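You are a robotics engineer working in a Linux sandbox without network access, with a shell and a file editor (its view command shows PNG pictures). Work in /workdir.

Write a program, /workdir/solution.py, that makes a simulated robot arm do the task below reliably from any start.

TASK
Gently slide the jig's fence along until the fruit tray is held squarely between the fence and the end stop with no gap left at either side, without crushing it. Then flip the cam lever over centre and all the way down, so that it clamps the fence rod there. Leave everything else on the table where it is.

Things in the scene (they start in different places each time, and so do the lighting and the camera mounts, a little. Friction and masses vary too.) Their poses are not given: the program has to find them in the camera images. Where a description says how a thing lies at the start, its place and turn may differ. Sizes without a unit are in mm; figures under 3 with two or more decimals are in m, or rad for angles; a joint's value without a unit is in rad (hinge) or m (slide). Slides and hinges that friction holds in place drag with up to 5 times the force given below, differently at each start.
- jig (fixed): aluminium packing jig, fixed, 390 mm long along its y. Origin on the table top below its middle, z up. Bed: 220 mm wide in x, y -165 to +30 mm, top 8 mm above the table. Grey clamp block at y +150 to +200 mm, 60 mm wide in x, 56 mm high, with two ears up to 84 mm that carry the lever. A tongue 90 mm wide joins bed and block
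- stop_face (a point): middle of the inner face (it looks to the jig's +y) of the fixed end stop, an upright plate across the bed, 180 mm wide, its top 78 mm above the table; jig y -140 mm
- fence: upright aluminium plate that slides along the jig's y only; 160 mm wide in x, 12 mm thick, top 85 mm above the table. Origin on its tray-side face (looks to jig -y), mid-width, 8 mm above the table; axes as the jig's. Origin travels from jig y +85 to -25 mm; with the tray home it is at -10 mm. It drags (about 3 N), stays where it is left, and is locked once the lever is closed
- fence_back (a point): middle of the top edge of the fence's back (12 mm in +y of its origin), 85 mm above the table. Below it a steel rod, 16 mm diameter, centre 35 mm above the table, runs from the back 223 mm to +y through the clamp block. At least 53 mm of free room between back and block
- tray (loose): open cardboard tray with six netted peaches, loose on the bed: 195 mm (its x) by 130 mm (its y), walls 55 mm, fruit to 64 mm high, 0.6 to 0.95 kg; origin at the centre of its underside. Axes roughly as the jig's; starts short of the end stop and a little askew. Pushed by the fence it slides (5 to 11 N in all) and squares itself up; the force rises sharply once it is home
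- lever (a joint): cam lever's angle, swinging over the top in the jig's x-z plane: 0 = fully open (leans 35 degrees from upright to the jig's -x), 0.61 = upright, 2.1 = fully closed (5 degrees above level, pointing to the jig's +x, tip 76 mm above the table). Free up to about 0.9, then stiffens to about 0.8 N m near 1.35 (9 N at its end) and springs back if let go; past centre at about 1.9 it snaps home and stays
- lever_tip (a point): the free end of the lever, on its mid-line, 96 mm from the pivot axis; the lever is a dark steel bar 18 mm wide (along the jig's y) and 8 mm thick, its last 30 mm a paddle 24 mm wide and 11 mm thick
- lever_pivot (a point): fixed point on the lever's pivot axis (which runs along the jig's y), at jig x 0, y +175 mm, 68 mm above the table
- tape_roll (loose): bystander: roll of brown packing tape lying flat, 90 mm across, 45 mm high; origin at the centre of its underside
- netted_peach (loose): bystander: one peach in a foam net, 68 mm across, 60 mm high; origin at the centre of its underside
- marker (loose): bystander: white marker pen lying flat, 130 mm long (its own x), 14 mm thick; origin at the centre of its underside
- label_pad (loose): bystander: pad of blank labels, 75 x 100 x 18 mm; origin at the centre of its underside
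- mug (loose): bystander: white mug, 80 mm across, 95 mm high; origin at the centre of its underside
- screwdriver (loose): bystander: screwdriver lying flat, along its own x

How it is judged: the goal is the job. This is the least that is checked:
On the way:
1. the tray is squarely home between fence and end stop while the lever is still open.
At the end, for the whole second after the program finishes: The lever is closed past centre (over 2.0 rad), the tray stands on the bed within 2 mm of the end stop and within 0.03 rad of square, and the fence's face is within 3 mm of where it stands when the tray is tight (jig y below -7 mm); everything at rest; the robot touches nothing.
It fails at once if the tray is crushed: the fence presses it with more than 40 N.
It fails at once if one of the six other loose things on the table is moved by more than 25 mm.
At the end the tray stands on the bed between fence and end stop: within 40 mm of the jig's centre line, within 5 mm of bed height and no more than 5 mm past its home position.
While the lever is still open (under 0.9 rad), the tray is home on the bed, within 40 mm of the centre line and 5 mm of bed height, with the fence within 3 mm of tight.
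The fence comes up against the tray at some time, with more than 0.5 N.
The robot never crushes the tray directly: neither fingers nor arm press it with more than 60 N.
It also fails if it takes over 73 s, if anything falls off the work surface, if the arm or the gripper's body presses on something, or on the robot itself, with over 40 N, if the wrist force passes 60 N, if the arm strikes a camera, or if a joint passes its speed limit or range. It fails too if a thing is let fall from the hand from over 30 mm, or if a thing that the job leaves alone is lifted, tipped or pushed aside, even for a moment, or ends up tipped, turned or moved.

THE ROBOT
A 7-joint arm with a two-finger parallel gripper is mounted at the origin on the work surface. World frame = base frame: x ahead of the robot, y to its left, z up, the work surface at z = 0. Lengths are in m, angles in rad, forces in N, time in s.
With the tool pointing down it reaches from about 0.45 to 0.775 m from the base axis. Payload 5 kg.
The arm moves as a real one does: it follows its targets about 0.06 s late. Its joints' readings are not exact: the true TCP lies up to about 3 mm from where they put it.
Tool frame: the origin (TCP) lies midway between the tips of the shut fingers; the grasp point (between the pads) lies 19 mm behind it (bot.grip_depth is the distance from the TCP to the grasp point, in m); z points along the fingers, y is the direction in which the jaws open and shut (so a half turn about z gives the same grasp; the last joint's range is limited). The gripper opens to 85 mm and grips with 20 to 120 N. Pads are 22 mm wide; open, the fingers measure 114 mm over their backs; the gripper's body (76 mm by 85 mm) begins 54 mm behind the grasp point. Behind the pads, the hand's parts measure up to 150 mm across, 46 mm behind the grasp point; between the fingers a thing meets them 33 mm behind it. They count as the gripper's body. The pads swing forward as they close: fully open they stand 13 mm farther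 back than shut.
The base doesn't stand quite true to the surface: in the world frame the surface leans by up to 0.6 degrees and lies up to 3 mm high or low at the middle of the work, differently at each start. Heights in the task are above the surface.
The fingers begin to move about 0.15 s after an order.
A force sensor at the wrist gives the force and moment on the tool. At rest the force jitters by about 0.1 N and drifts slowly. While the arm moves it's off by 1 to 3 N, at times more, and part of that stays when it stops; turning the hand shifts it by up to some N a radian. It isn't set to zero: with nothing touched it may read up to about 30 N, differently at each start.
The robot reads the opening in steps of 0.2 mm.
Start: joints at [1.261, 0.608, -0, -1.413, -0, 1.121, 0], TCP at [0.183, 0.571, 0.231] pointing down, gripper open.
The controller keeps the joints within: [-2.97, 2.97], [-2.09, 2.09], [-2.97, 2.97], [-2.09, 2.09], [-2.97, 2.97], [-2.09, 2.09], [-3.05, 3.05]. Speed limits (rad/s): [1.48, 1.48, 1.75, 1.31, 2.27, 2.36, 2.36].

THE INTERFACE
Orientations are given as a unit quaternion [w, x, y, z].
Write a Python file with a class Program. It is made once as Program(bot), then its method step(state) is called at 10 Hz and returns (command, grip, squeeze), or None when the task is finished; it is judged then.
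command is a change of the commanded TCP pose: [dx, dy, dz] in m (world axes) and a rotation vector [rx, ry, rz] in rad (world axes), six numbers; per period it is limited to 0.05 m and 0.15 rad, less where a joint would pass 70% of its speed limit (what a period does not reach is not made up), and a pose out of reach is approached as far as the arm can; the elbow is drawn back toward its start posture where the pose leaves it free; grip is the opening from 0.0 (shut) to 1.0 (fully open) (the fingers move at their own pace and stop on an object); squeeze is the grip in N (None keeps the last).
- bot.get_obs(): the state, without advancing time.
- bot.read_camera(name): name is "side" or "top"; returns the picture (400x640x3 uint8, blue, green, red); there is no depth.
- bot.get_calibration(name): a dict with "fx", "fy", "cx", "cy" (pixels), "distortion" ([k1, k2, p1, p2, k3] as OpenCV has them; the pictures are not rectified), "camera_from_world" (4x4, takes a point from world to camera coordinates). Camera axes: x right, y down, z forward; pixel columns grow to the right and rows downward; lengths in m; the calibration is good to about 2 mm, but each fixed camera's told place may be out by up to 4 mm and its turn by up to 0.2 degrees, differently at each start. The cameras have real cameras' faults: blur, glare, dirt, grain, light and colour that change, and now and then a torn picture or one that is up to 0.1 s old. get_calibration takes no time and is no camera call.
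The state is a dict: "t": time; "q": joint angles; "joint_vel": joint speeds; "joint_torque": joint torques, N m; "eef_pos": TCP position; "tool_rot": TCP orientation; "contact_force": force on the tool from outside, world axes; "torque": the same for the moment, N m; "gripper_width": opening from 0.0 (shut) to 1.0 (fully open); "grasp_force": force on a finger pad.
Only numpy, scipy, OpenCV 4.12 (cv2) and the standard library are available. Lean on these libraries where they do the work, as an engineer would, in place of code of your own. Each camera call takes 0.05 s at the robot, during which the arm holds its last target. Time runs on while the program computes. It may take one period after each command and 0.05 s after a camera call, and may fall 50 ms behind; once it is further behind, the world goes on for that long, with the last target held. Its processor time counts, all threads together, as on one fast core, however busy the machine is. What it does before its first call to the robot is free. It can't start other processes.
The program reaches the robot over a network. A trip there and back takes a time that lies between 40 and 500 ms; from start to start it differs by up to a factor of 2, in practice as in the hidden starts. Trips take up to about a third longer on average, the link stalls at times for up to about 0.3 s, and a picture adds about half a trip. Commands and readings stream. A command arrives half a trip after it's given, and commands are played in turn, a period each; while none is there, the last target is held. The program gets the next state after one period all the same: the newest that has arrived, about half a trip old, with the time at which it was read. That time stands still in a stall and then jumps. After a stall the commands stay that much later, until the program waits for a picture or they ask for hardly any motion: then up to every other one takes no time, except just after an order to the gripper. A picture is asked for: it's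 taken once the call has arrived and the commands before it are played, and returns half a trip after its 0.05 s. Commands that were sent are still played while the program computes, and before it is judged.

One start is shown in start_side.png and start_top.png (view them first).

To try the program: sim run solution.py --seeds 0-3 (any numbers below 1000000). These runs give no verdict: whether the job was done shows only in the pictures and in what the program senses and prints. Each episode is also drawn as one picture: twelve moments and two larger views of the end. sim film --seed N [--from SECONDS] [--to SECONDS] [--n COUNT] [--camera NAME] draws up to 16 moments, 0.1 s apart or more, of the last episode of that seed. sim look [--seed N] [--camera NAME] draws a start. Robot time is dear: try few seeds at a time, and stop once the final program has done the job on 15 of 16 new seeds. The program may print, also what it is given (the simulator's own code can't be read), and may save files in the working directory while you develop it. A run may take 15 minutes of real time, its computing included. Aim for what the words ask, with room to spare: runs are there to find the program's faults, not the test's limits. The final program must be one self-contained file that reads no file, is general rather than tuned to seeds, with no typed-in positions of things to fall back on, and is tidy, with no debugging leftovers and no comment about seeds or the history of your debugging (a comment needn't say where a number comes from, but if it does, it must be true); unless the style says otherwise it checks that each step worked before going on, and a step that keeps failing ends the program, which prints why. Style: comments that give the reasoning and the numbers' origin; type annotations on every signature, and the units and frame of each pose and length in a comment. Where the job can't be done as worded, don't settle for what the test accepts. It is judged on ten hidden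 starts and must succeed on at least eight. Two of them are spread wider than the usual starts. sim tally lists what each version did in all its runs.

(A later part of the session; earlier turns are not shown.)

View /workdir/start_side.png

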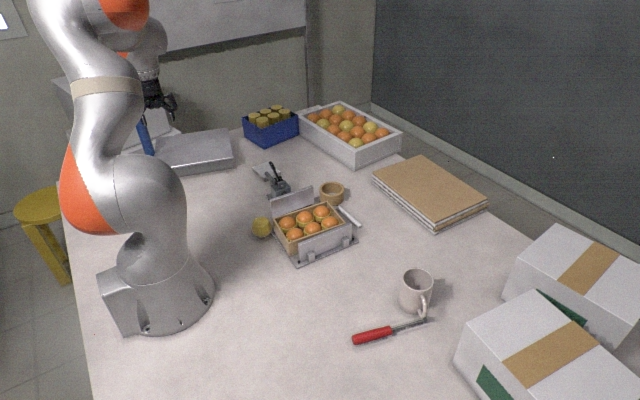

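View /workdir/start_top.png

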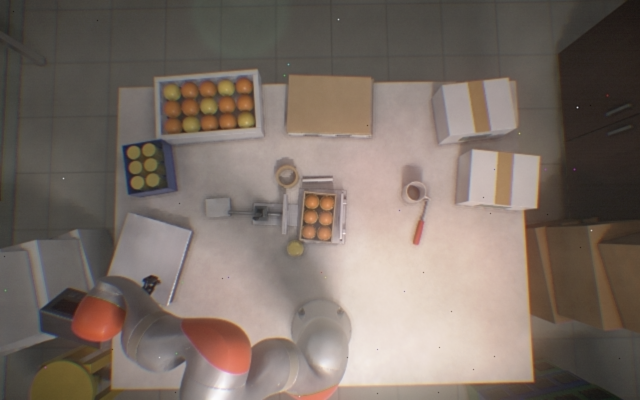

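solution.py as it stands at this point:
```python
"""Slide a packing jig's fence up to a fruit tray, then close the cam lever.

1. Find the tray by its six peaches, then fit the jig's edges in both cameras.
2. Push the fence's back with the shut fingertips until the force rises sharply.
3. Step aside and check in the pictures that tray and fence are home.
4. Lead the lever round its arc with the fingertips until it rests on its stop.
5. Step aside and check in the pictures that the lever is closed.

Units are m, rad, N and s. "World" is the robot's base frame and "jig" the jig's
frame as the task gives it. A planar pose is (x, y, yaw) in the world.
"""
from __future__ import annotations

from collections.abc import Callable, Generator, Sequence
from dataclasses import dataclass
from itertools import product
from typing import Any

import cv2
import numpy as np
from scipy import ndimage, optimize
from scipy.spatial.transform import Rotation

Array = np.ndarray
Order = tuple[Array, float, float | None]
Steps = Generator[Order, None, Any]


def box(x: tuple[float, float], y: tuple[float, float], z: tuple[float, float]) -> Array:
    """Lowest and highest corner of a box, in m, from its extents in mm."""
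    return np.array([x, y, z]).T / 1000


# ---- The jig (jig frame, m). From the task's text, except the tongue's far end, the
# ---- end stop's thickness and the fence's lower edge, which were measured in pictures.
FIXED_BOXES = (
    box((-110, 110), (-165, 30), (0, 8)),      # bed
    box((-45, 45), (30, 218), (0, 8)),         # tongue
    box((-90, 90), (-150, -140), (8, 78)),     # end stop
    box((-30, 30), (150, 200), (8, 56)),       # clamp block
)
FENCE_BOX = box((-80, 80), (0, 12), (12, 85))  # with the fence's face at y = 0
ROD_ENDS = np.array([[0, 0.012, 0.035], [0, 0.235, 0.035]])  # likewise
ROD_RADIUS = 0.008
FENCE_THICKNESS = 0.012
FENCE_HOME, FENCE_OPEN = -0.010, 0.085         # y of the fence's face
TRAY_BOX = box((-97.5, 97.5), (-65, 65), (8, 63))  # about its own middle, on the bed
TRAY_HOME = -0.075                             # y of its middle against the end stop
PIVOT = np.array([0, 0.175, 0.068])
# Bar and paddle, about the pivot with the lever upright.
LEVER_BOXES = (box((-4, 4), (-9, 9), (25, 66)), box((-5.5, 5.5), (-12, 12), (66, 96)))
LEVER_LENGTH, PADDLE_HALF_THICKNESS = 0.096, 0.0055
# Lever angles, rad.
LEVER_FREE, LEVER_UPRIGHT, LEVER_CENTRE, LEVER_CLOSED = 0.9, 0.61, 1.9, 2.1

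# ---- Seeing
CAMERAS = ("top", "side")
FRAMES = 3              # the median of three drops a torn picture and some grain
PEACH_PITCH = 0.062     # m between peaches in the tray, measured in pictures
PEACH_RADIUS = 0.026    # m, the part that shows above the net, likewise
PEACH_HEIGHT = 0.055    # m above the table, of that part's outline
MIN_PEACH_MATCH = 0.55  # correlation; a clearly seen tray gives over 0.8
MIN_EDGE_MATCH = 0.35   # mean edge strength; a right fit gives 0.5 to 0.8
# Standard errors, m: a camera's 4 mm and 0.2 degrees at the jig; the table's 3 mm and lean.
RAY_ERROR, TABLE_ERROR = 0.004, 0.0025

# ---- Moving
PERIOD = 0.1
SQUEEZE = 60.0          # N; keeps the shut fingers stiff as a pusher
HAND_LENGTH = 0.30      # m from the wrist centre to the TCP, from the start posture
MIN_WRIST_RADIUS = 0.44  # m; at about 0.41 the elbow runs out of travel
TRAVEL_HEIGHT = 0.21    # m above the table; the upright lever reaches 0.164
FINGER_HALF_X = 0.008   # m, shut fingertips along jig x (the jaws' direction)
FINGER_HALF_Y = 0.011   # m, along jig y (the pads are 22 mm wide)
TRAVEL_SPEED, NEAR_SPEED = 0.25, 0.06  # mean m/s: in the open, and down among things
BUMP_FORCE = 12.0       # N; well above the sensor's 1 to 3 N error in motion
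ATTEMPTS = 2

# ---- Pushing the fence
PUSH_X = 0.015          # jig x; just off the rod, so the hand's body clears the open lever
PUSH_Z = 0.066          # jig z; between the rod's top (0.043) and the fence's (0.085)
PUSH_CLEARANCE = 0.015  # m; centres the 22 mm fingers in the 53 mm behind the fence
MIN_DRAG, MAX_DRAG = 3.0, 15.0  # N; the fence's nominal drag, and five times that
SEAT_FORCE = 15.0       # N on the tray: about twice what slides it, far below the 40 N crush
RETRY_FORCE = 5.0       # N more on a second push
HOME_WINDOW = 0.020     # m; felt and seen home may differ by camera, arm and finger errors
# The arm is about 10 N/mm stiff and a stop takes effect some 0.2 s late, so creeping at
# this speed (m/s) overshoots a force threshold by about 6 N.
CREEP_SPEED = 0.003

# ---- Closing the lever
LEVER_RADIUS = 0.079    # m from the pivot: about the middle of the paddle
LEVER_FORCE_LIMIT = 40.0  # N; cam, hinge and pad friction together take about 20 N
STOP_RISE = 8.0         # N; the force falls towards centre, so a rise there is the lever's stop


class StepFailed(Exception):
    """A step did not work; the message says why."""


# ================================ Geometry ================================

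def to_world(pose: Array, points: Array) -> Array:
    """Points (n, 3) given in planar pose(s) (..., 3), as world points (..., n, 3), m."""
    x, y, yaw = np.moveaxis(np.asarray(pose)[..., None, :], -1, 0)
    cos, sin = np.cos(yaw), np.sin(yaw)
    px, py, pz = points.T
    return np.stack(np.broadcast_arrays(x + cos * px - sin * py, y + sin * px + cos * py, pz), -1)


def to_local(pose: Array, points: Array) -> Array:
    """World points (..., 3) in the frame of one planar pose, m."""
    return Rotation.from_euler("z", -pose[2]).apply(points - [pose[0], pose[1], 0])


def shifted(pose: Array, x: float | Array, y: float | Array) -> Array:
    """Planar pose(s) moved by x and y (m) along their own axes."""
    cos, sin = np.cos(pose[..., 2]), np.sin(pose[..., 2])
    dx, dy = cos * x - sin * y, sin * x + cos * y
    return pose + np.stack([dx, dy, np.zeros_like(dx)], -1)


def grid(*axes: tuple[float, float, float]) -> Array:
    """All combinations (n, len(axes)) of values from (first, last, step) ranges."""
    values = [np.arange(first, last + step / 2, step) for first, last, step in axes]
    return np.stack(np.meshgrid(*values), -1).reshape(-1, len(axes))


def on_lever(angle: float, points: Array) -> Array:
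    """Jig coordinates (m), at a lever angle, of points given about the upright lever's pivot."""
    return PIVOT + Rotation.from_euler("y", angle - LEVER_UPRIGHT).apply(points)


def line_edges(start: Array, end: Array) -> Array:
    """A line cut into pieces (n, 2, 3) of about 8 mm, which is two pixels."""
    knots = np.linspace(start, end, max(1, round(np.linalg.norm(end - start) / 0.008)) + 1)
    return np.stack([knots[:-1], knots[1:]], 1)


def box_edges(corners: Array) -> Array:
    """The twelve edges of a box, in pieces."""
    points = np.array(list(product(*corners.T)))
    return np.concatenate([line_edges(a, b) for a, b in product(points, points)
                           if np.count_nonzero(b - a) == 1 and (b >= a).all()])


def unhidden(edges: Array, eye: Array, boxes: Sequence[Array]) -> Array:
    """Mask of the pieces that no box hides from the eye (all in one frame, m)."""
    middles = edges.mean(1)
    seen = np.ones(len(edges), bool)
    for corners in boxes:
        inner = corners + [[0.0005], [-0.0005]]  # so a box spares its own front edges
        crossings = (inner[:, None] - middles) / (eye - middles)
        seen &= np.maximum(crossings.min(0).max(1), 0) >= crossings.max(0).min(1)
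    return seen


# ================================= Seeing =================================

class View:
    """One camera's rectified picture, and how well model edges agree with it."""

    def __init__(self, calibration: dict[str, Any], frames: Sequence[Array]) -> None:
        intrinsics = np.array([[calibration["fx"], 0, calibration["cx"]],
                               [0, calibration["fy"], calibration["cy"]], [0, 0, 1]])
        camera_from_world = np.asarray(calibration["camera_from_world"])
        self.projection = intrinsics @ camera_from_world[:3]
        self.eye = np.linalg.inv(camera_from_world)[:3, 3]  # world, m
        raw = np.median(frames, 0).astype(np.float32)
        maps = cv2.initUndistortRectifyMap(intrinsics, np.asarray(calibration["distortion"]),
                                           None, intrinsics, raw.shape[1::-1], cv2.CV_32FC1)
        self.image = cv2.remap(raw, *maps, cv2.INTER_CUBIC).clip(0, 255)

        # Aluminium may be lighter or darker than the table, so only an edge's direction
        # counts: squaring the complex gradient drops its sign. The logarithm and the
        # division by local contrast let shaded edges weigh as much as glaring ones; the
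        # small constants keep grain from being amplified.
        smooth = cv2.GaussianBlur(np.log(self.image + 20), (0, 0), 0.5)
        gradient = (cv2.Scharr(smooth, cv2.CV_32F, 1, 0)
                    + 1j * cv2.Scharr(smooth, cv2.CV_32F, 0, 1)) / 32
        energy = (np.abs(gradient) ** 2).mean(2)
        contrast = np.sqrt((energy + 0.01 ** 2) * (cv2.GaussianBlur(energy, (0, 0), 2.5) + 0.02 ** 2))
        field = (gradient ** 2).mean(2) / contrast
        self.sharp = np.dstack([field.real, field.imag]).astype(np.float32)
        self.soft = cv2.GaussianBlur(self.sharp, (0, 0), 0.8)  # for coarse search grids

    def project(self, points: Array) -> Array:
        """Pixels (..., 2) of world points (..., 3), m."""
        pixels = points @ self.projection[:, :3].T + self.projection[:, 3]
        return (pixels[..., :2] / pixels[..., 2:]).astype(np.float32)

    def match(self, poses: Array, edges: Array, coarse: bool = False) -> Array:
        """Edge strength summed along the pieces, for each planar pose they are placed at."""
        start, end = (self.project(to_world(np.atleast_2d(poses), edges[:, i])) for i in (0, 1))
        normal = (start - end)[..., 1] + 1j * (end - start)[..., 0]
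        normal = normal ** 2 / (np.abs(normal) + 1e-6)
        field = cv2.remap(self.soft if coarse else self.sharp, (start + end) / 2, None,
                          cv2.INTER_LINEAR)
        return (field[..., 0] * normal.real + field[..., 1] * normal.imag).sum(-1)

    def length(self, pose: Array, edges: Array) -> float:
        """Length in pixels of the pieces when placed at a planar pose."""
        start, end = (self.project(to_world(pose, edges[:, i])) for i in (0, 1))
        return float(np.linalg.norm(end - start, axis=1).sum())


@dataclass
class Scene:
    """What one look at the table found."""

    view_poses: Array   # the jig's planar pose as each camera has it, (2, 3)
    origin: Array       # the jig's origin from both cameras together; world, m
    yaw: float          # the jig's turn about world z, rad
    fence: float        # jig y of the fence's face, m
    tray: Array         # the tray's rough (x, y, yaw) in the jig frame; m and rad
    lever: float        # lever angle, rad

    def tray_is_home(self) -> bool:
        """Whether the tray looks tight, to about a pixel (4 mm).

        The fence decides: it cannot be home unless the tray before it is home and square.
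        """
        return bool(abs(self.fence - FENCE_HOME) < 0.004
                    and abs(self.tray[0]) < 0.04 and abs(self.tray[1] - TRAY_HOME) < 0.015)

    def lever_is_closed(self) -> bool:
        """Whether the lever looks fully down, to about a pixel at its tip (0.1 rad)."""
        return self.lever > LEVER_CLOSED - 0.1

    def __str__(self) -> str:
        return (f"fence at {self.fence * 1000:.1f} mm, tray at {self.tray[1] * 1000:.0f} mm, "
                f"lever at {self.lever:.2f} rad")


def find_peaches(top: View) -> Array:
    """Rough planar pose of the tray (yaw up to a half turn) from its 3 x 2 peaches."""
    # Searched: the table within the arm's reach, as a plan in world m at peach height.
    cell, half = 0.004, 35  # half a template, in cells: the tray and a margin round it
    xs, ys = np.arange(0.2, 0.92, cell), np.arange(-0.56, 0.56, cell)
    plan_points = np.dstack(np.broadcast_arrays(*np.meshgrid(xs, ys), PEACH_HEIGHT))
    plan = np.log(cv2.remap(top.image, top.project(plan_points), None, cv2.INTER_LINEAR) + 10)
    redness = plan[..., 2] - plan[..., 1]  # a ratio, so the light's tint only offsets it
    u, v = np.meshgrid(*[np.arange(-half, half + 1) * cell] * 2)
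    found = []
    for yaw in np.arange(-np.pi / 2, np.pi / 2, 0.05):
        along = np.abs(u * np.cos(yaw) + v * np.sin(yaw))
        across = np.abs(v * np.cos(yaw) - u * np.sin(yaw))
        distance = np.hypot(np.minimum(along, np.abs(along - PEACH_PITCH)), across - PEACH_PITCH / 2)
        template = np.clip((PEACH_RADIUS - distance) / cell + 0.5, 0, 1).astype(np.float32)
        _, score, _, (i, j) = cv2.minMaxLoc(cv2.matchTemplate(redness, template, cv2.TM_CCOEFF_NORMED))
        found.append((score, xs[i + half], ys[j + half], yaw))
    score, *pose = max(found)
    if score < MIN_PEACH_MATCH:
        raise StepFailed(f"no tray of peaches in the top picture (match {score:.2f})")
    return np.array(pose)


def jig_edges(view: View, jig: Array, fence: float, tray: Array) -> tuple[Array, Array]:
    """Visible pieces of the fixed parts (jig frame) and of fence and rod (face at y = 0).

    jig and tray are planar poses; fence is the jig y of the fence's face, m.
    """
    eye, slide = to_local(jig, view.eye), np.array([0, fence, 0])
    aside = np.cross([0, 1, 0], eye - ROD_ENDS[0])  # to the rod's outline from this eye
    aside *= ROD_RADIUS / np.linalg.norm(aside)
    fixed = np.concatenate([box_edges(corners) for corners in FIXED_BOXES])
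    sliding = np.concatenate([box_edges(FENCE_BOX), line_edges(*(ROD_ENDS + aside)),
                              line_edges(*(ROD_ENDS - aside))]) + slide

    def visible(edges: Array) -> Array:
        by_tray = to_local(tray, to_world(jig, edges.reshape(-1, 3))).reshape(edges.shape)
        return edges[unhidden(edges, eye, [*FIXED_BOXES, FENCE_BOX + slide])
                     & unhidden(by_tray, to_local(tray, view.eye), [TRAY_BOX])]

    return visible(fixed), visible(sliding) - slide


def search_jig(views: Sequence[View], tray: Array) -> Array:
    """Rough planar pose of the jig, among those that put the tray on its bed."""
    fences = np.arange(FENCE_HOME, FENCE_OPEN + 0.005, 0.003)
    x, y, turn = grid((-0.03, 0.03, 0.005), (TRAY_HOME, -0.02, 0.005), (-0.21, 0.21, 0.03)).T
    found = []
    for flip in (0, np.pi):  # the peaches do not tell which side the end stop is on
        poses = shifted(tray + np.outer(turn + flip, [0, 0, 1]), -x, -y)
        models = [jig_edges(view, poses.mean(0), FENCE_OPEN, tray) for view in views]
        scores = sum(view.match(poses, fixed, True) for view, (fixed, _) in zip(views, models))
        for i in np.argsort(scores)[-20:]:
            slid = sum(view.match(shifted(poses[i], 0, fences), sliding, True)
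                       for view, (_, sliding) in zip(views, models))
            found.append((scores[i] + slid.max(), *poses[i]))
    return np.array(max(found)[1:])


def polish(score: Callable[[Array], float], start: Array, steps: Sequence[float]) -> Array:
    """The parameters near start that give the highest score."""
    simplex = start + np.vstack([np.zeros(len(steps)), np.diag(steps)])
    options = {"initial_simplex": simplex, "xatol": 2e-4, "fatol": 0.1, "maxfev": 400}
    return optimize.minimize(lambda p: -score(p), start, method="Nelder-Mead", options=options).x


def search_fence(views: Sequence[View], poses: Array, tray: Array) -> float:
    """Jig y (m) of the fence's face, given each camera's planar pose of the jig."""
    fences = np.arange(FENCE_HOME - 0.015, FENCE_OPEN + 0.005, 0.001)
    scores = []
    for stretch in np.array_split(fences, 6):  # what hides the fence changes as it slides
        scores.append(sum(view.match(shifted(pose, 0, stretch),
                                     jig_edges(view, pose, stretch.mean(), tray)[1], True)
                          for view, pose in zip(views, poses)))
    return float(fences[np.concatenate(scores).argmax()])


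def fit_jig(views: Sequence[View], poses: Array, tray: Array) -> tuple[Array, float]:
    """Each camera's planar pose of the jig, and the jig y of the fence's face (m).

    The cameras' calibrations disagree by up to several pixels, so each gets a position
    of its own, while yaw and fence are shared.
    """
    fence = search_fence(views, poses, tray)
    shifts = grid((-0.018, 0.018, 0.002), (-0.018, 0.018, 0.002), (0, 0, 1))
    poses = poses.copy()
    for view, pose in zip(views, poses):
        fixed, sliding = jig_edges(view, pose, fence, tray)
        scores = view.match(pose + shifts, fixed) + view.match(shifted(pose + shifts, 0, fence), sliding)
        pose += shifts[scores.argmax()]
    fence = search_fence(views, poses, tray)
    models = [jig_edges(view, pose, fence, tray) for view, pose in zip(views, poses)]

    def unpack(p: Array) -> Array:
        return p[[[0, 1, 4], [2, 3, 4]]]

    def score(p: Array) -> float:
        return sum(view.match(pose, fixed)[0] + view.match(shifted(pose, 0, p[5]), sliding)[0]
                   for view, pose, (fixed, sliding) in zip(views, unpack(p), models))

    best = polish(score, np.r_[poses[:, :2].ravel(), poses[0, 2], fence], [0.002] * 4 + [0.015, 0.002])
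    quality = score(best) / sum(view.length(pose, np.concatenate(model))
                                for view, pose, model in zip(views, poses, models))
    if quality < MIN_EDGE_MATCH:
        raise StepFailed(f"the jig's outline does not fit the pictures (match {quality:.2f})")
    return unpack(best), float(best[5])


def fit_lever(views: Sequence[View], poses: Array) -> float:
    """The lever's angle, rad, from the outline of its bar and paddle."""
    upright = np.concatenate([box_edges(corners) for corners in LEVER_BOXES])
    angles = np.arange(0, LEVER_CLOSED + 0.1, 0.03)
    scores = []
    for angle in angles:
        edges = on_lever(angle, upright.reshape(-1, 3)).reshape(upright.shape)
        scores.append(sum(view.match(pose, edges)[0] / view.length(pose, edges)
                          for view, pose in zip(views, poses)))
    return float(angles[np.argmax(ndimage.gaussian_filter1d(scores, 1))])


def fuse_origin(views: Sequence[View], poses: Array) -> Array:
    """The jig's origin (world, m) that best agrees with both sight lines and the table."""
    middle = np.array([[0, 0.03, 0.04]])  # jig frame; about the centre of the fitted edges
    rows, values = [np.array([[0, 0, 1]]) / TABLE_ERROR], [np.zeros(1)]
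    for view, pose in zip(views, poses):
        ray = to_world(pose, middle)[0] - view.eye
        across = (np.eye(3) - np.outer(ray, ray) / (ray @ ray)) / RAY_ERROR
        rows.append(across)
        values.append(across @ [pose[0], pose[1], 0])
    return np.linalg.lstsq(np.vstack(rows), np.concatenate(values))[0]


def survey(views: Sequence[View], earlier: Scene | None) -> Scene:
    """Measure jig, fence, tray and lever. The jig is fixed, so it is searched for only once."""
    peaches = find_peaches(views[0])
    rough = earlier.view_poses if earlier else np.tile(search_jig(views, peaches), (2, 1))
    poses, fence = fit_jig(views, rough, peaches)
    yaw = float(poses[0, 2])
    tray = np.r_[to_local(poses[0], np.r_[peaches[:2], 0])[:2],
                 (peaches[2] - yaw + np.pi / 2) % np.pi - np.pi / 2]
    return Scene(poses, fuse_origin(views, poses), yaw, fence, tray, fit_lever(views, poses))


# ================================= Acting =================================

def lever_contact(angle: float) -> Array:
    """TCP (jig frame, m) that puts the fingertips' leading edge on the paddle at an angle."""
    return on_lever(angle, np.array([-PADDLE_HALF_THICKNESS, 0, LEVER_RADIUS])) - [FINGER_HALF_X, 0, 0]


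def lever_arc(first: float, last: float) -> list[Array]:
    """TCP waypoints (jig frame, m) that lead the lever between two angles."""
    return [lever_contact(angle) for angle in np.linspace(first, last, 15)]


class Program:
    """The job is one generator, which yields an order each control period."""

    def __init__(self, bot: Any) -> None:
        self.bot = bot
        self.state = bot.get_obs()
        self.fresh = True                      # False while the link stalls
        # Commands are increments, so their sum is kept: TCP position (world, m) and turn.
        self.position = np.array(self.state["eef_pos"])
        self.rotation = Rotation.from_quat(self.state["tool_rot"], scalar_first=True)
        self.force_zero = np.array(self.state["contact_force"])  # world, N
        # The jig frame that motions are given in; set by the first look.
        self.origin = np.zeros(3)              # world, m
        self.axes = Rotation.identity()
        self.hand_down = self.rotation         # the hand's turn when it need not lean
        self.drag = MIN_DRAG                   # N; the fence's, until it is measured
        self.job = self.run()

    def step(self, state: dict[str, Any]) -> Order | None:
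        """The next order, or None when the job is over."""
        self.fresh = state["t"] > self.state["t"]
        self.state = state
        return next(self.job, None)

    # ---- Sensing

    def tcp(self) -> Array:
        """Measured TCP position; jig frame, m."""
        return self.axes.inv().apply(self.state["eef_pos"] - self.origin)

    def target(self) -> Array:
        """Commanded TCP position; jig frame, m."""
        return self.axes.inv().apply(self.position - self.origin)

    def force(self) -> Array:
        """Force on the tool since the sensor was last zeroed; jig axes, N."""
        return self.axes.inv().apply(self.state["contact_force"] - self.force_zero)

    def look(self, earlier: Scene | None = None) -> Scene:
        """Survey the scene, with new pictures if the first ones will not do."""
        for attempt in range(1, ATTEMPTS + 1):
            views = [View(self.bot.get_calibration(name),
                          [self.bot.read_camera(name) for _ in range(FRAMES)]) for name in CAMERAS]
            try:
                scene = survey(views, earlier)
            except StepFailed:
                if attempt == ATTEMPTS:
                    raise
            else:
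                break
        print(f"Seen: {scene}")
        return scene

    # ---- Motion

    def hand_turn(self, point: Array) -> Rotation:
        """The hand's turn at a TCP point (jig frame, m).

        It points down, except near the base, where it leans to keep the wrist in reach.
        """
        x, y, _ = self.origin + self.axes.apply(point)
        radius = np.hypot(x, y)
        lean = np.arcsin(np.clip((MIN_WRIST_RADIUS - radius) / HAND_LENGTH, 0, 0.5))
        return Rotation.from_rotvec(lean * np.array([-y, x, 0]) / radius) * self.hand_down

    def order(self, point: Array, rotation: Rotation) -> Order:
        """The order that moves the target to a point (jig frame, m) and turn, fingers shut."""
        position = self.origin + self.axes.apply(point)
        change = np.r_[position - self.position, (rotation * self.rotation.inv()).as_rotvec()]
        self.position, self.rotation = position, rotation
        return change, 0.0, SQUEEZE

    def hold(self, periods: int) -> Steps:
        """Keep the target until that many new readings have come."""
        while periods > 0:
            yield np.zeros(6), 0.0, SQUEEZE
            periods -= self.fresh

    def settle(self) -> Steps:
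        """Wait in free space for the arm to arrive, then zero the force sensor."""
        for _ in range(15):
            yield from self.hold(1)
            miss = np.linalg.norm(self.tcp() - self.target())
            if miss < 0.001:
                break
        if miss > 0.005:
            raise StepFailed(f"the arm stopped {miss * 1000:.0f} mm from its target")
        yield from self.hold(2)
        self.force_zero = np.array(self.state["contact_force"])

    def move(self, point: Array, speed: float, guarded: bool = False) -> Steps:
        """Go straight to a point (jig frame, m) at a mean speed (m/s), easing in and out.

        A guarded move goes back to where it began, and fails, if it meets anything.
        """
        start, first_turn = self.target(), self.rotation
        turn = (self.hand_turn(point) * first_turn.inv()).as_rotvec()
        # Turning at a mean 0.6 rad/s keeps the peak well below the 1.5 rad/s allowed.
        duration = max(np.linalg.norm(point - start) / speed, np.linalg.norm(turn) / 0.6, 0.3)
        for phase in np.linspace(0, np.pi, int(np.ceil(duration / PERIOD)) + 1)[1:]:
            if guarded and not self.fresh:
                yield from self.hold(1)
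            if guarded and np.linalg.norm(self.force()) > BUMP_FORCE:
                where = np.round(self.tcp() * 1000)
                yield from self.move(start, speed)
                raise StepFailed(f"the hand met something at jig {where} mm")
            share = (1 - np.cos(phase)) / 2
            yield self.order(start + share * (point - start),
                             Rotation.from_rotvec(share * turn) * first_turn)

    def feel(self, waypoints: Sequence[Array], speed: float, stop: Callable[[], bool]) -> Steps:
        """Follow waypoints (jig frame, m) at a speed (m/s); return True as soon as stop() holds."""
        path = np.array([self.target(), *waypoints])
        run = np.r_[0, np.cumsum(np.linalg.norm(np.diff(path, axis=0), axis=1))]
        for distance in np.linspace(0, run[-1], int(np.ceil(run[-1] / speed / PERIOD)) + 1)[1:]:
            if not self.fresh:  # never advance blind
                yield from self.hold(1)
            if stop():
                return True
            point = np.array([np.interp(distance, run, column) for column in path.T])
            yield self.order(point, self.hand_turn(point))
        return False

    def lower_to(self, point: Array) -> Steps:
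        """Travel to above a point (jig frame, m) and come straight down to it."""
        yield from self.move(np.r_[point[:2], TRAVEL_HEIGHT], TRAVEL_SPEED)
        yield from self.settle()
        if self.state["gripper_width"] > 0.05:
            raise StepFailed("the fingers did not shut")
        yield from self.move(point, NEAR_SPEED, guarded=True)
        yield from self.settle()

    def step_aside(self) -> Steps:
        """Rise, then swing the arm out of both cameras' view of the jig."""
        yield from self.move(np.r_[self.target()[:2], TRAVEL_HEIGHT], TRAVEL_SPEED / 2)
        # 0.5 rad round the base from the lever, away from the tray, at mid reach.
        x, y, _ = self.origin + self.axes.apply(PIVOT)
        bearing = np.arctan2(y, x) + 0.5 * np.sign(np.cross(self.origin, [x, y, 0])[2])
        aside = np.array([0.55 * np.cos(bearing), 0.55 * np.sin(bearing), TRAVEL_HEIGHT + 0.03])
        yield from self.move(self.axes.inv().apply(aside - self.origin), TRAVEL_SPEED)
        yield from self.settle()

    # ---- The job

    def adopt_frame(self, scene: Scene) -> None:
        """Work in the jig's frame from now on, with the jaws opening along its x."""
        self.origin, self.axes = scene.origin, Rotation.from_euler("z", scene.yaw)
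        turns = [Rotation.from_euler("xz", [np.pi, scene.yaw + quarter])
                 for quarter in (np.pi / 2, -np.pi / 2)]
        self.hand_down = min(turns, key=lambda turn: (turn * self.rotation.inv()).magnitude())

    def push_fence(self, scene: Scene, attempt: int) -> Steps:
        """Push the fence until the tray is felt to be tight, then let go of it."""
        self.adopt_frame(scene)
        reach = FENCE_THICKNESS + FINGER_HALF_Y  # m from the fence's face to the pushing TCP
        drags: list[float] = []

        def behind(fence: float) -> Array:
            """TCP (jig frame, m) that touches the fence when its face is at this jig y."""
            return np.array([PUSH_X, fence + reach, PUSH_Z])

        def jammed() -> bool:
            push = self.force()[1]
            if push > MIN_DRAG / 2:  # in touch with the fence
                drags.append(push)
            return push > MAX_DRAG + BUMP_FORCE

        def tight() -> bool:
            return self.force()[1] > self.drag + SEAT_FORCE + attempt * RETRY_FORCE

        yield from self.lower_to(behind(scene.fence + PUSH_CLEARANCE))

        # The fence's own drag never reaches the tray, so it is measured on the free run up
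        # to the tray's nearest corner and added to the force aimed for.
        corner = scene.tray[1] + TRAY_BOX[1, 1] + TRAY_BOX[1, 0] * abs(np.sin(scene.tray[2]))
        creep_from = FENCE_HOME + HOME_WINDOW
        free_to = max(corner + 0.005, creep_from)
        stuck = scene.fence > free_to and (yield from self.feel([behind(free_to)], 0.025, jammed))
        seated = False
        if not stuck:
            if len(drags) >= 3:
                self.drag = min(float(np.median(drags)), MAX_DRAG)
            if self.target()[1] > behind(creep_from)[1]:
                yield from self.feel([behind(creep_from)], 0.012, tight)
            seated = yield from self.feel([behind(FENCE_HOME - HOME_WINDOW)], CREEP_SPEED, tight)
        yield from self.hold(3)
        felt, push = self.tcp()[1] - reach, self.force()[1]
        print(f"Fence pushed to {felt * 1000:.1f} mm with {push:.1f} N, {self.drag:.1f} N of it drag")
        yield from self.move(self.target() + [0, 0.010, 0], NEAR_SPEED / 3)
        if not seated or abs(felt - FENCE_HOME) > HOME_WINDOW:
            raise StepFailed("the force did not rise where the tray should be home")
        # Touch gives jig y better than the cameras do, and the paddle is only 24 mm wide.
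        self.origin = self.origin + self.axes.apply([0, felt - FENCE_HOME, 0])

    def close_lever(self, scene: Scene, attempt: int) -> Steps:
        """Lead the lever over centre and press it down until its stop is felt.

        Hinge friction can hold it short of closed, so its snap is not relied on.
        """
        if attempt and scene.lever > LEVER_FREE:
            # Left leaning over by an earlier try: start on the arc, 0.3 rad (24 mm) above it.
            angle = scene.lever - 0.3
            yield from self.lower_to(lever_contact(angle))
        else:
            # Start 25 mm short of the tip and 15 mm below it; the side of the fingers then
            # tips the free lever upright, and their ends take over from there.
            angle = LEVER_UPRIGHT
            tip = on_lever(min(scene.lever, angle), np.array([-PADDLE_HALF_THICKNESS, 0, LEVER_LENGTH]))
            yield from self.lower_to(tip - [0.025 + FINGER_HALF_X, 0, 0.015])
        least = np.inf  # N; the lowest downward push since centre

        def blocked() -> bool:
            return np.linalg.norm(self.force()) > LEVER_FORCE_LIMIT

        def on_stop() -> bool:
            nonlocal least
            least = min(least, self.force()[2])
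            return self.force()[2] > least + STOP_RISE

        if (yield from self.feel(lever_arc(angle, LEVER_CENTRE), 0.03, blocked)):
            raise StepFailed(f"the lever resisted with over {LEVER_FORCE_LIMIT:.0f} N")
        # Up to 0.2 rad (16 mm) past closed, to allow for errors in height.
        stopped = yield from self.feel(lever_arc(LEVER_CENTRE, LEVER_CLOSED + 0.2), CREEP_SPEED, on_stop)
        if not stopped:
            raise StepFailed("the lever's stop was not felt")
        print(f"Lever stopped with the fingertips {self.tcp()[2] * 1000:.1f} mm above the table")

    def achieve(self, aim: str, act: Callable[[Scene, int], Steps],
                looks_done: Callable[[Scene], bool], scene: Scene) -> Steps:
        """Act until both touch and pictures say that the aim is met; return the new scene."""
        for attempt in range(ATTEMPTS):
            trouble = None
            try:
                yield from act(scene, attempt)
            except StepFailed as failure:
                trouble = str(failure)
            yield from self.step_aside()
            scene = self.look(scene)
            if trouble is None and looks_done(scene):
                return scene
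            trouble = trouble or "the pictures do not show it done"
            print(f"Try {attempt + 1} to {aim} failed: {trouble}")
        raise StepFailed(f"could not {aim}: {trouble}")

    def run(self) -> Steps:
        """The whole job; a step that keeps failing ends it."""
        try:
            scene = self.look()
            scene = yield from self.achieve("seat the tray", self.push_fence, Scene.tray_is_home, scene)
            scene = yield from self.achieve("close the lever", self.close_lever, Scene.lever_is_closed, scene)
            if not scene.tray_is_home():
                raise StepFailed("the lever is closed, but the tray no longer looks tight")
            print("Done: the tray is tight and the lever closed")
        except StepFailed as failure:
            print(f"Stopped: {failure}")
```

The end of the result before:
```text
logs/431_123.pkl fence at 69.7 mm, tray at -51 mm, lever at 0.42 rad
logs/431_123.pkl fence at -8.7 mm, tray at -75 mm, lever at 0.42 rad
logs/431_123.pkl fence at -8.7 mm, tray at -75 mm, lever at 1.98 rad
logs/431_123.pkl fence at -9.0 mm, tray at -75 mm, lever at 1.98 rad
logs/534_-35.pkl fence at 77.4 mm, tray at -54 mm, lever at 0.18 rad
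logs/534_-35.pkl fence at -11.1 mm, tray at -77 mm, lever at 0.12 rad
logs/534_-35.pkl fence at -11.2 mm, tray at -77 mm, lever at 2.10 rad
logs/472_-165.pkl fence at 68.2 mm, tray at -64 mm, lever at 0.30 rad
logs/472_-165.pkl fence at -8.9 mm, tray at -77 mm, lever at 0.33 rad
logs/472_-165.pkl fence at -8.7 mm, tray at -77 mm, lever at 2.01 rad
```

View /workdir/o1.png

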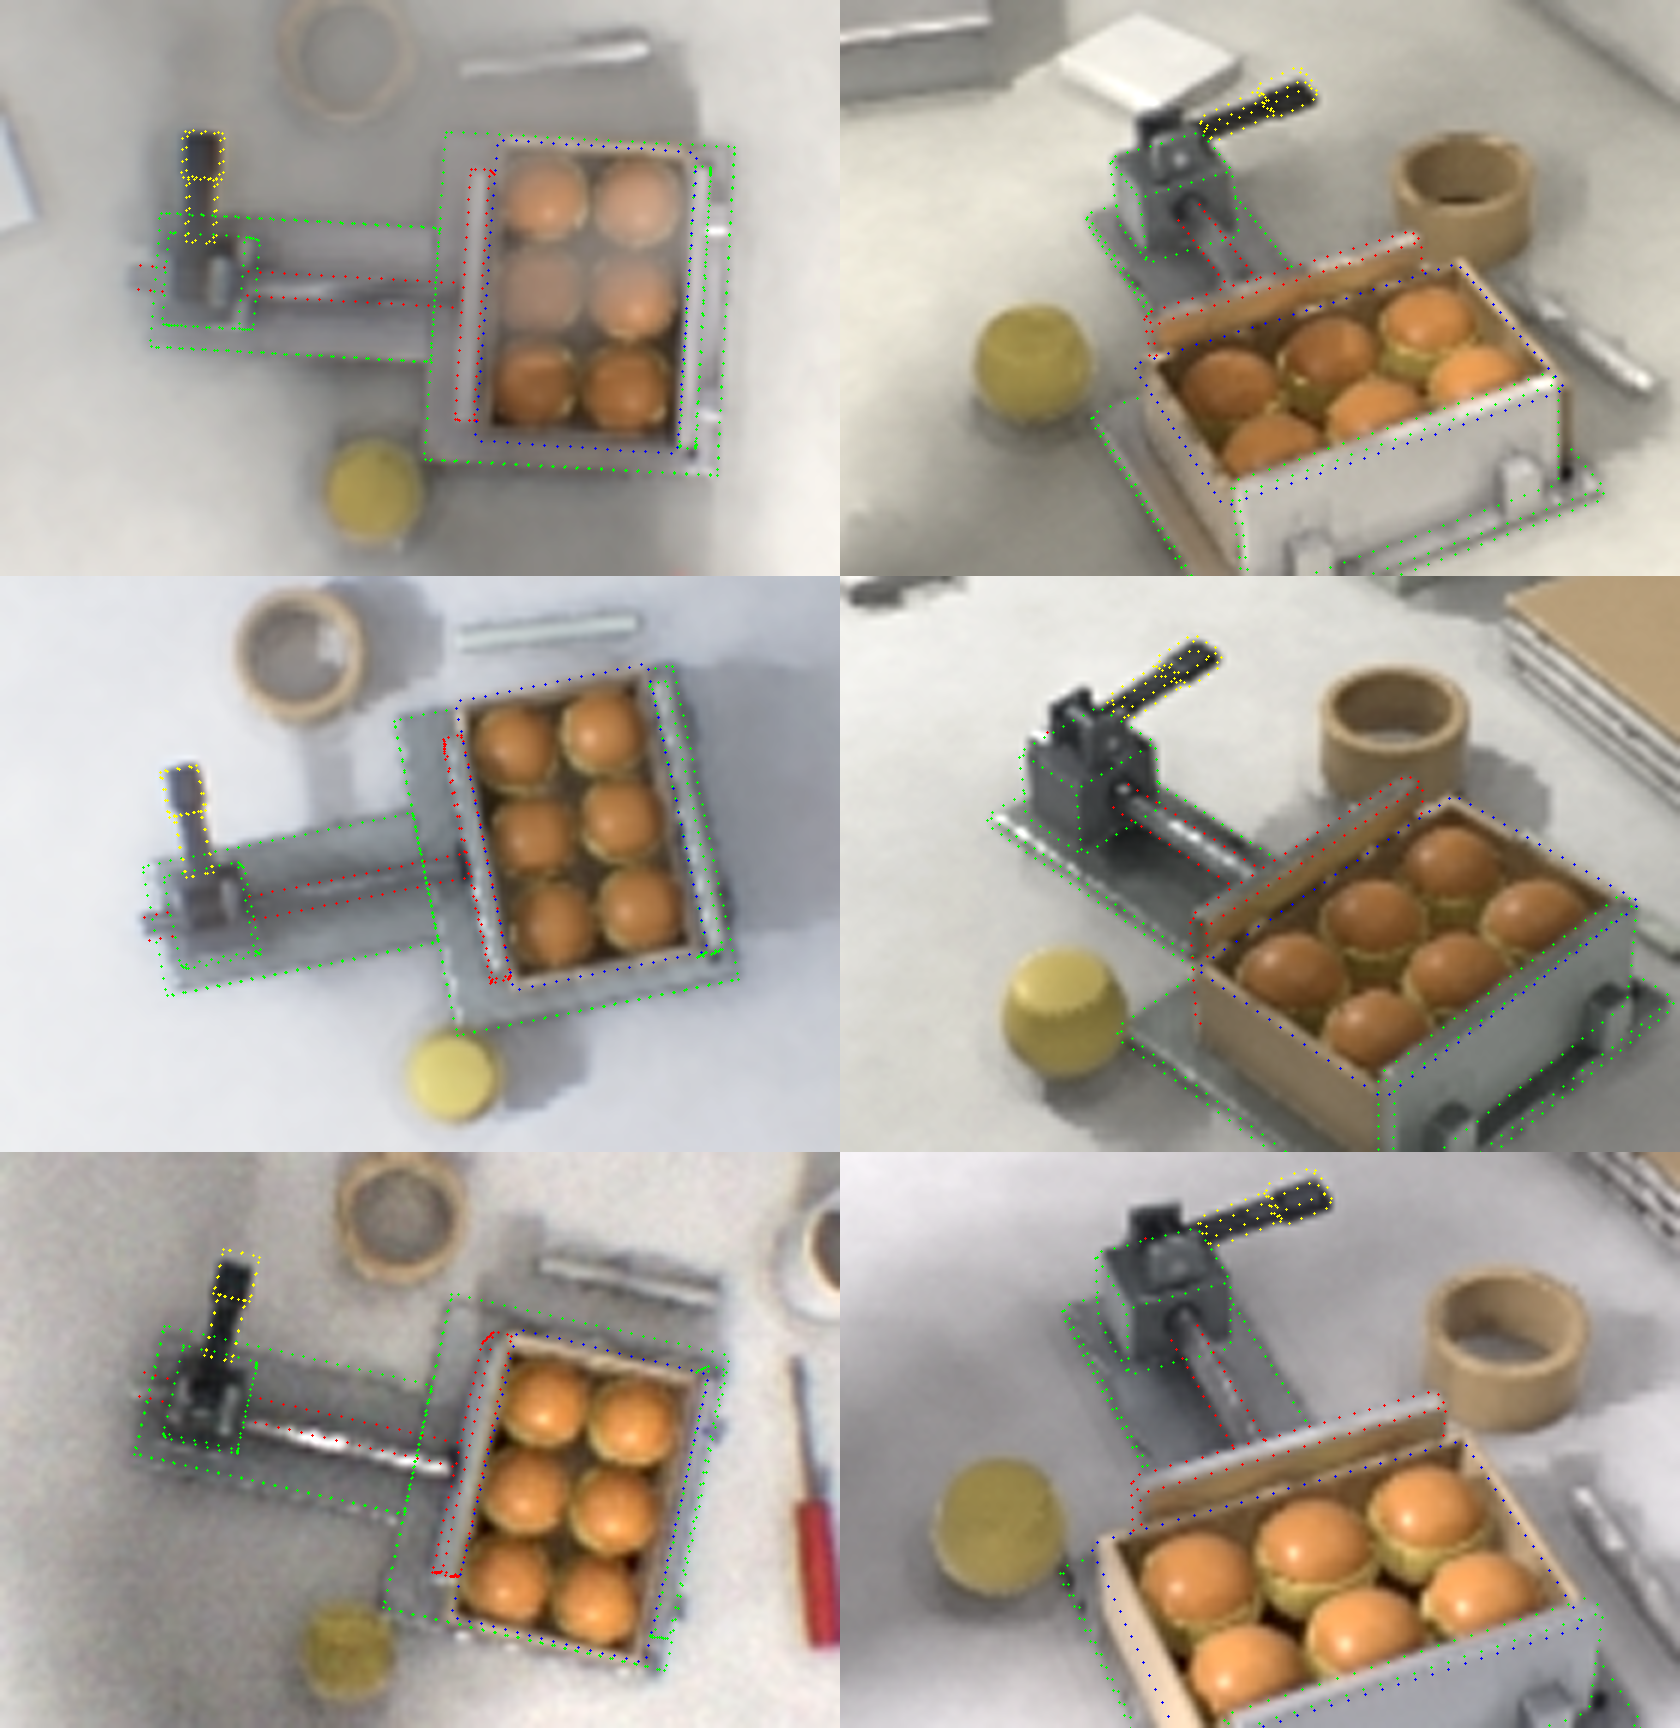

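```bash
cd /workdir; sim film --seed 3 --from 25.4 --to 26 --n 4 --camera side; ls -t pics | head -1; python3 -c "
import cv2,glob,os
f=max(glob.glob('pics/part*'),key=os.path.getmtime);print(cv2.imread(f).shape)"
cat > lv.py <<'E'
import glob,ov
from solution import *
np.set_printoptions(precision=2,suppress=True,linewidth=200)
def dark(V,poses):
    pts=np.concatenate([grid(*[(a,b,(b-a)/n) for a,b,n in zip(*c,(2,4,8))]) for c in LEVER_BOXES])
    angles=np.arange(-.1,2.3,.01);R=[]
    for v,p in zip(V,poses):
        g=np.log(v.image.mean(2)+20);bh=cv2.morphologyEx(g,cv2.MORPH_BLACKHAT,np.ones((15,15)))
        uv=v.project(to_world(p,np.concatenate([on_lever(a,pts) for a in angles]))).reshape(len(angles),-1,2)
        R.append(cv2.remap(bh,uv,None,cv2.INTER_LINEAR).mean(1))
    return [round(angles[r.argmax()],2) for r in R+[R[0]+R[1]]],R[1].max().round(2)
for f in sorted(glob.glob('logs/*')):
    for V,s in ov.looks(f): print(f,round(s.lever,2),*np.array(dark(V,s.view_poses)[0]),dark(V,s.view_poses)[1])
E
python3 lv.py
```

```text
picture: /workdir/pics/part_1_3.png
part_1_3.png
(900, 1200, 3)
logs/431_123.pkl 0.42 0.72 0.41 0.41 0.76
logs/431_123.pkl 0.42 0.75 0.41 0.41 0.73
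logs/431_123.pkl 1.98 1.89 2.06 2.05 0.83
logs/431_123.pkl 1.98 1.89 2.06 2.06 0.83
logs/472_-165.pkl 0.3 0.55 0.26 0.3 0.7
logs/472_-165.pkl 0.33 0.55 0.33 0.35 0.67
logs/472_-165.pkl 2.01 0.68 2.07 2.07 0.66
logs/534_-35.pkl 0.18 0.63 0.22 0.22 0.78
logs/534_-35.pkl 0.12 0.61 0.22 0.22 0.79
logs/534_-35.pkl 2.1 2.26 2.13 2.13 0.84
logs/557_-42.pkl 0.18 0.58 0.17 0.18 0.77
logs/557_-42.pkl 0.18 0.51 0.17 0.18 0.76
logs/557_-42.pkl 1.83 0.61 1.84 1.83 0.89
```

```bash
cd /workdir; python3 -c "
import cv2,numpy as np
a=cv2.imread('pics/part_1_3.png')
c=[a[y+120:y+250,x+220:x+330] for y in(0,450) for x in(0,600)]
cv2.imwrite('z.png',cv2.resize((np.hstack(c)/255.)**.6*255,None,fx=4,fy=4,interpolation=cv2.INTER_CUBIC))"
```

View /workdir/z.png

```text
[ WARN:0@0.186] global loadsave.cpp:1063 imwrite_ Unsupported depth image for selected encoder is fallbacked to CV_8U.
```

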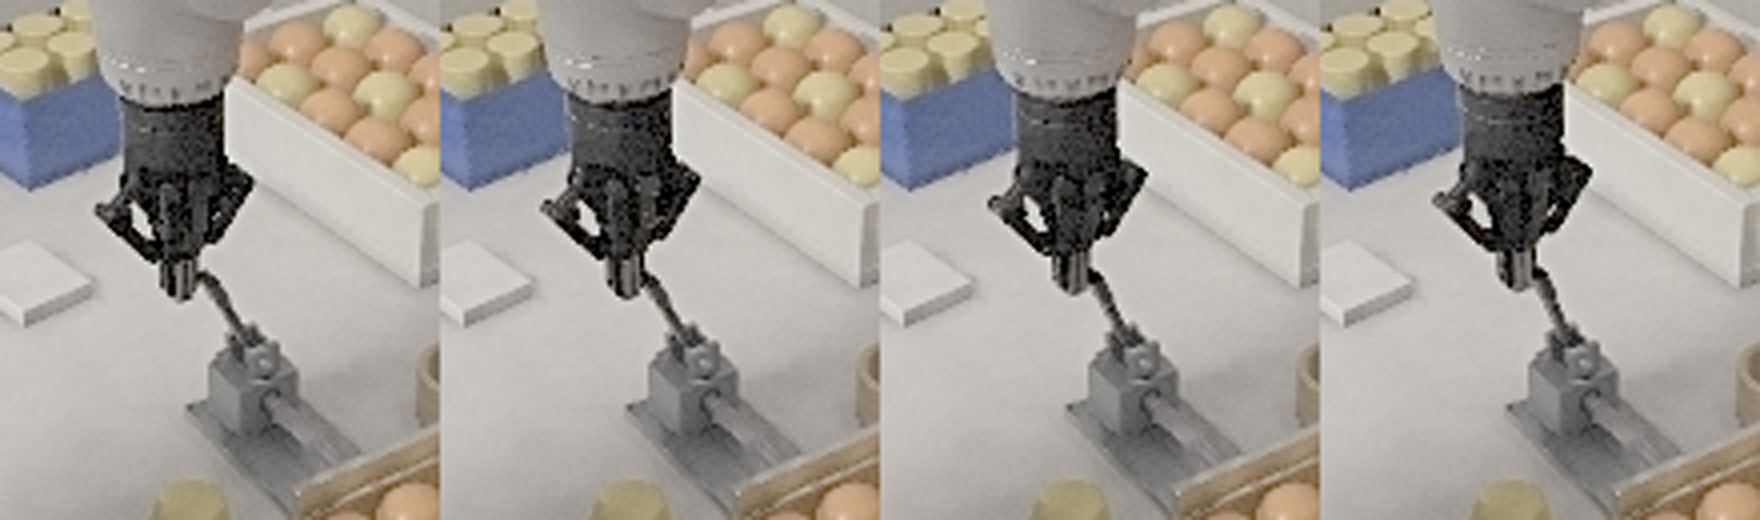

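```bash
cd /workdir; python3 - <<'E'
s=open('solution.py').read()
def rep(a,b):
    global s
    assert s.count(a)==1,a
    s=s.replace(a,b)
def between(a,b,new):
    global s
    i=s.index(a);j=s.index(b,i) if b else len(s)
    s=s[:i]+new+s[j:]
between('def fit_lever(','def fuse_origin','''def fit_lever(side: View, pose: Array) -> float:
    """The lever's angle, rad: where a lever-shaped body is darkest in the side picture."""
    # The black-hat filter keeps what is dark and under 15 pixels wide, and so drops shadows.
    darkness = cv2.morphologyEx(np.log(side.image.mean(2) + 20), cv2.MORPH_BLACKHAT, np.ones((15, 15)))
    body = np.concatenate([grid(*zip(*corners, np.ptp(corners, axis=0) / [2, 4, 8]))
                           for corners in LEVER_BOXES])
    angles = np.arange(0, LEVER_CLOSED + 0.1, 0.01)
    pixels = side.project(np.array([to_world(pose, on_lever(angle, body)) for angle in angles]))
    return float(angles[cv2.remap(darkness, pixels, None, cv2.INTER_LINEAR).mean(1).argmax()])


''')
rep("fit_lever(views, poses))","fit_lever(views[1], poses[1]))")
rep("from scipy import ndimage, optimize","from scipy import optimize")
rep("STOP_RISE = 8.0         #","STOP_RISE = 10.0        #")
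rep("LEVER_FORCE_LIMIT =","""LEVER_CLEARANCE = 0.018  # m left between fingers and tip on the way down
# The open lever leans towards the fingers. If its tip slid up them, friction or a ledge
# would load it along its length and lock it. So the fingers rise faster than the tip, by
# this slope: about twice the mismatch that an 8 mm error in jig x causes.
EXTRA_RISE = 0.17
LEVER_FORCE_LIMIT =""")
rep('''class Program:''','''def lever_raising(first: float) -> Array:
    """TCP waypoints (jig frame, m) that tip the lever upright with the side of the fingers.

    They begin clear of a lever at the first angle and end at lever_contact(LEVER_UPRIGHT).
    """
    corner = np.array([-PADDLE_HALF_THICKNESS, 0, LEVER_LENGTH])
    tips = np.array([on_lever(angle, corner) for angle in np.linspace(first, LEVER_UPRIGHT, 10)])
    path = tips - tips[-1] + lever_contact(LEVER_UPRIGHT)
    path[:, 2] -= EXTRA_RISE * (path[-1, 0] - path[:, 0])
    heading = path[1] - path[0]
    return np.vstack([path[0] - heading * LEVER_CLEARANCE / heading[0], path])


class Program:''')
between("        if attempt and scene.lever","        least = np.inf",'''        if attempt and scene.lever > LEVER_FREE:
            # Left leaning over by an earlier try: start on the arc, 0.3 rad (24 mm) above it.
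            angle = scene.lever - 0.3
            yield from self.lower_to(lever_contact(angle))
        else:
            angle = LEVER_UPRIGHT
            yield from self.raise_lever(min(scene.lever, LEVER_UPRIGHT - 0.1))
''')
rep("    def close_lever(",'''    def raise_lever(self, angle: float) -> Steps:
        """Come down beside the open lever, seen at this angle, and tip it upright."""
        path = lever_raising(angle)
        # A leaning hand overhangs its TCP, so it starts that much farther back.
        finger_axis = self.axes.inv().apply(self.hand_turn(path[0]).apply([0, 0, -1]))
        overlap = on_lever(angle, np.array([0, 0, LEVER_LENGTH]))[2] - path[0, 2]
        path[:, 0] -= finger_axis[0] * overlap * np.linspace(1, 0, len(path))
        yield from self.lower_to(path[0])
        # The free lever takes about 3 N. Slowly, so that a lock is felt before it does harm.
        if (yield from self.feel(path[1:], 0.015, lambda: np.linalg.norm(self.force()) > BUMP_FORCE)):
            yield from self.move(path[0], NEAR_SPEED)
            raise StepFailed("the open lever would not swing")

    def close_lever(''')
rep("def feel(self, waypoints: Sequence[Array],","def feel(self, waypoints: Sequence[Array] | Array,")
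open('solution.py','w').write(s)
E
python3 -c "
from solution import *
for a in(0,.2,.45):print((lever_raising(a)*1000).round(1)[[0,1,2,5,-2,-1]])"
mkdir old; mv logs/* old; cat solution.py tail.py > dev.py; time sim run dev.py --seeds 3-6
```

```text
[[-85.5 175.  101.1]
 [-67.5 175.  117.4]
 [-62.3 175.  122.1]
 [-45.1 175.  134.3]
 [-20.  175.  145.3]
 [-13.5 175.  147. ]]
[[-69.3 175.  118.8]
 [-51.3 175.  130.4]
 [-47.4 175.  133. ]
 [-35.  175.  139.6]
 [-17.9 175.  145.9]
 [-13.5 175.  147. ]]
[[-46.7 175.  135.4]
 [-28.7 175.  142.3]
 [-27.1 175.  142.9]
 [-22.  175.  144.7]
 [-15.2 175.  146.6]
 [-13.5 175.  147. ]]
seed 3: ran (45.07 s, 1.05 s of it while the program computed)
  peaks (forces smoothed over 0.04 s; joint_speed as a share of its limit): {'wrist_N': 22.06, 'joint_speed': 0.46}
  printed:
    Seen: fence at 84.0 mm, tray at -58 mm, lever at 0.17 rad
    Fence pushed to -4.1 mm with 21.9 N, 3.8 N of it drag
    Seen: fence at -9.5 mm, tray at -75 mm, lever at 0.17 rad
    Lever stopped with the fingertips 77.3 mm above the table
    Seen: fence at -9.7 mm, tray at -75 mm, lever at 2.09 rad
    Done: the tray is tight and the lever closed
    logs/557_-36.pkl [ 5.57e-01 -3.61e-02 -3.00e-04] -0.006 qmax [1.26 0.9  0.1  1.8  0.05 1.15 1.61]
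seed 4: ran (44.76 s, 0.94 s of it while the program computed)
  peaks (forces smoothed over 0.04 s; joint_speed as a share of its limit): {'wrist_N': 24.49, 'joint_speed': 0.46}
  printed:
    Seen: fence at 83.9 mm, tray at -50 mm, lever at 0.32 rad
    Fence pushed to -9.2 mm with 24.2 N, 3.5 N of it drag
    Seen: fence at -8.7 mm, tray at -73 mm, lever at 0.30 rad
    Lever stopped with the fingertips 80.1 mm above the table
    Seen: fence at -8.7 mm, tray at -73 mm, lever at 2.07 rad
    Done: the tray is tight and the lever closed
    logs/509_-19.pkl [ 0.5091 -0.0192 -0.    ] -0.025 qmax [1.26 0.82 0.11 1.88 0.06 1.12 1.56]
seed 5: ran (47.12 s, 0.94 s of it while the program computed)
  peaks (forces smoothed over 0.04 s; joint_speed as a share of its limit): {'wrist_N': 24.75, 'joint_speed': 0.46}
  printed:
    Seen: fence at 86.0 mm, tray at -58 mm, lever at 0.11 rad
    Fence pushed to -9.9 mm with 23.5 N, 4.1 N of it drag
    Seen: fence at -10.8 mm, tray at -75 mm, lever at 0.13 rad
    Lever stopped with the fingertips 78.8 mm above the table
    Seen: fence at -10.8 mm, tray at -75 mm, lever at 2.05 rad
    Done: the tray is tight and the lever closed
    logs/476_87.pkl [0.4763 0.0868 0.0005] -0.122 qmax [1.26 0.85 0.12 1.82 0.06 1.12 1.26]
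seed 6: ran (42.18 s, 1.07 s of it while the program computed)
  peaks (forces smoothed over 0.04 s; joint_speed as a share of its limit): {'wrist_N': 23.58, 'joint_speed': 0.47}
  printed:
    Seen: fence at 57.8 mm, tray at -50 mm, lever at 0.27 rad
    Fence pushed to -5.8 mm with 23.1 N, 3.3 N of it drag
    Seen: fence at -9.0 mm, tray at -74 mm, lever at 0.28 rad
    Lever stopped with the fingertips 79.2 mm above the table
    Seen: fence at -8.5 mm, tray at -71 mm, lever at 2.06 rad
    Done: the tray is tight and the lever closed
    logs/482_9.pkl [0.4822 0.0086 0.001 ] -0.087 qmax [1.26 0.8  0.12 1.9  0.06 1.12 1.45]
seed 3 drawn, picture: /workdir/pics/film_15_3.png
seed 4 drawn, picture: /workdir/pics/film_15_4.png
seed 5 drawn, picture: /workdir/pics/film_15_5.png
seed 6 drawn, picture: /workdir/pics/film_15_6.png
4 run

real	5m0.925s
user	0m0.118s
sys	0m0.031s
```

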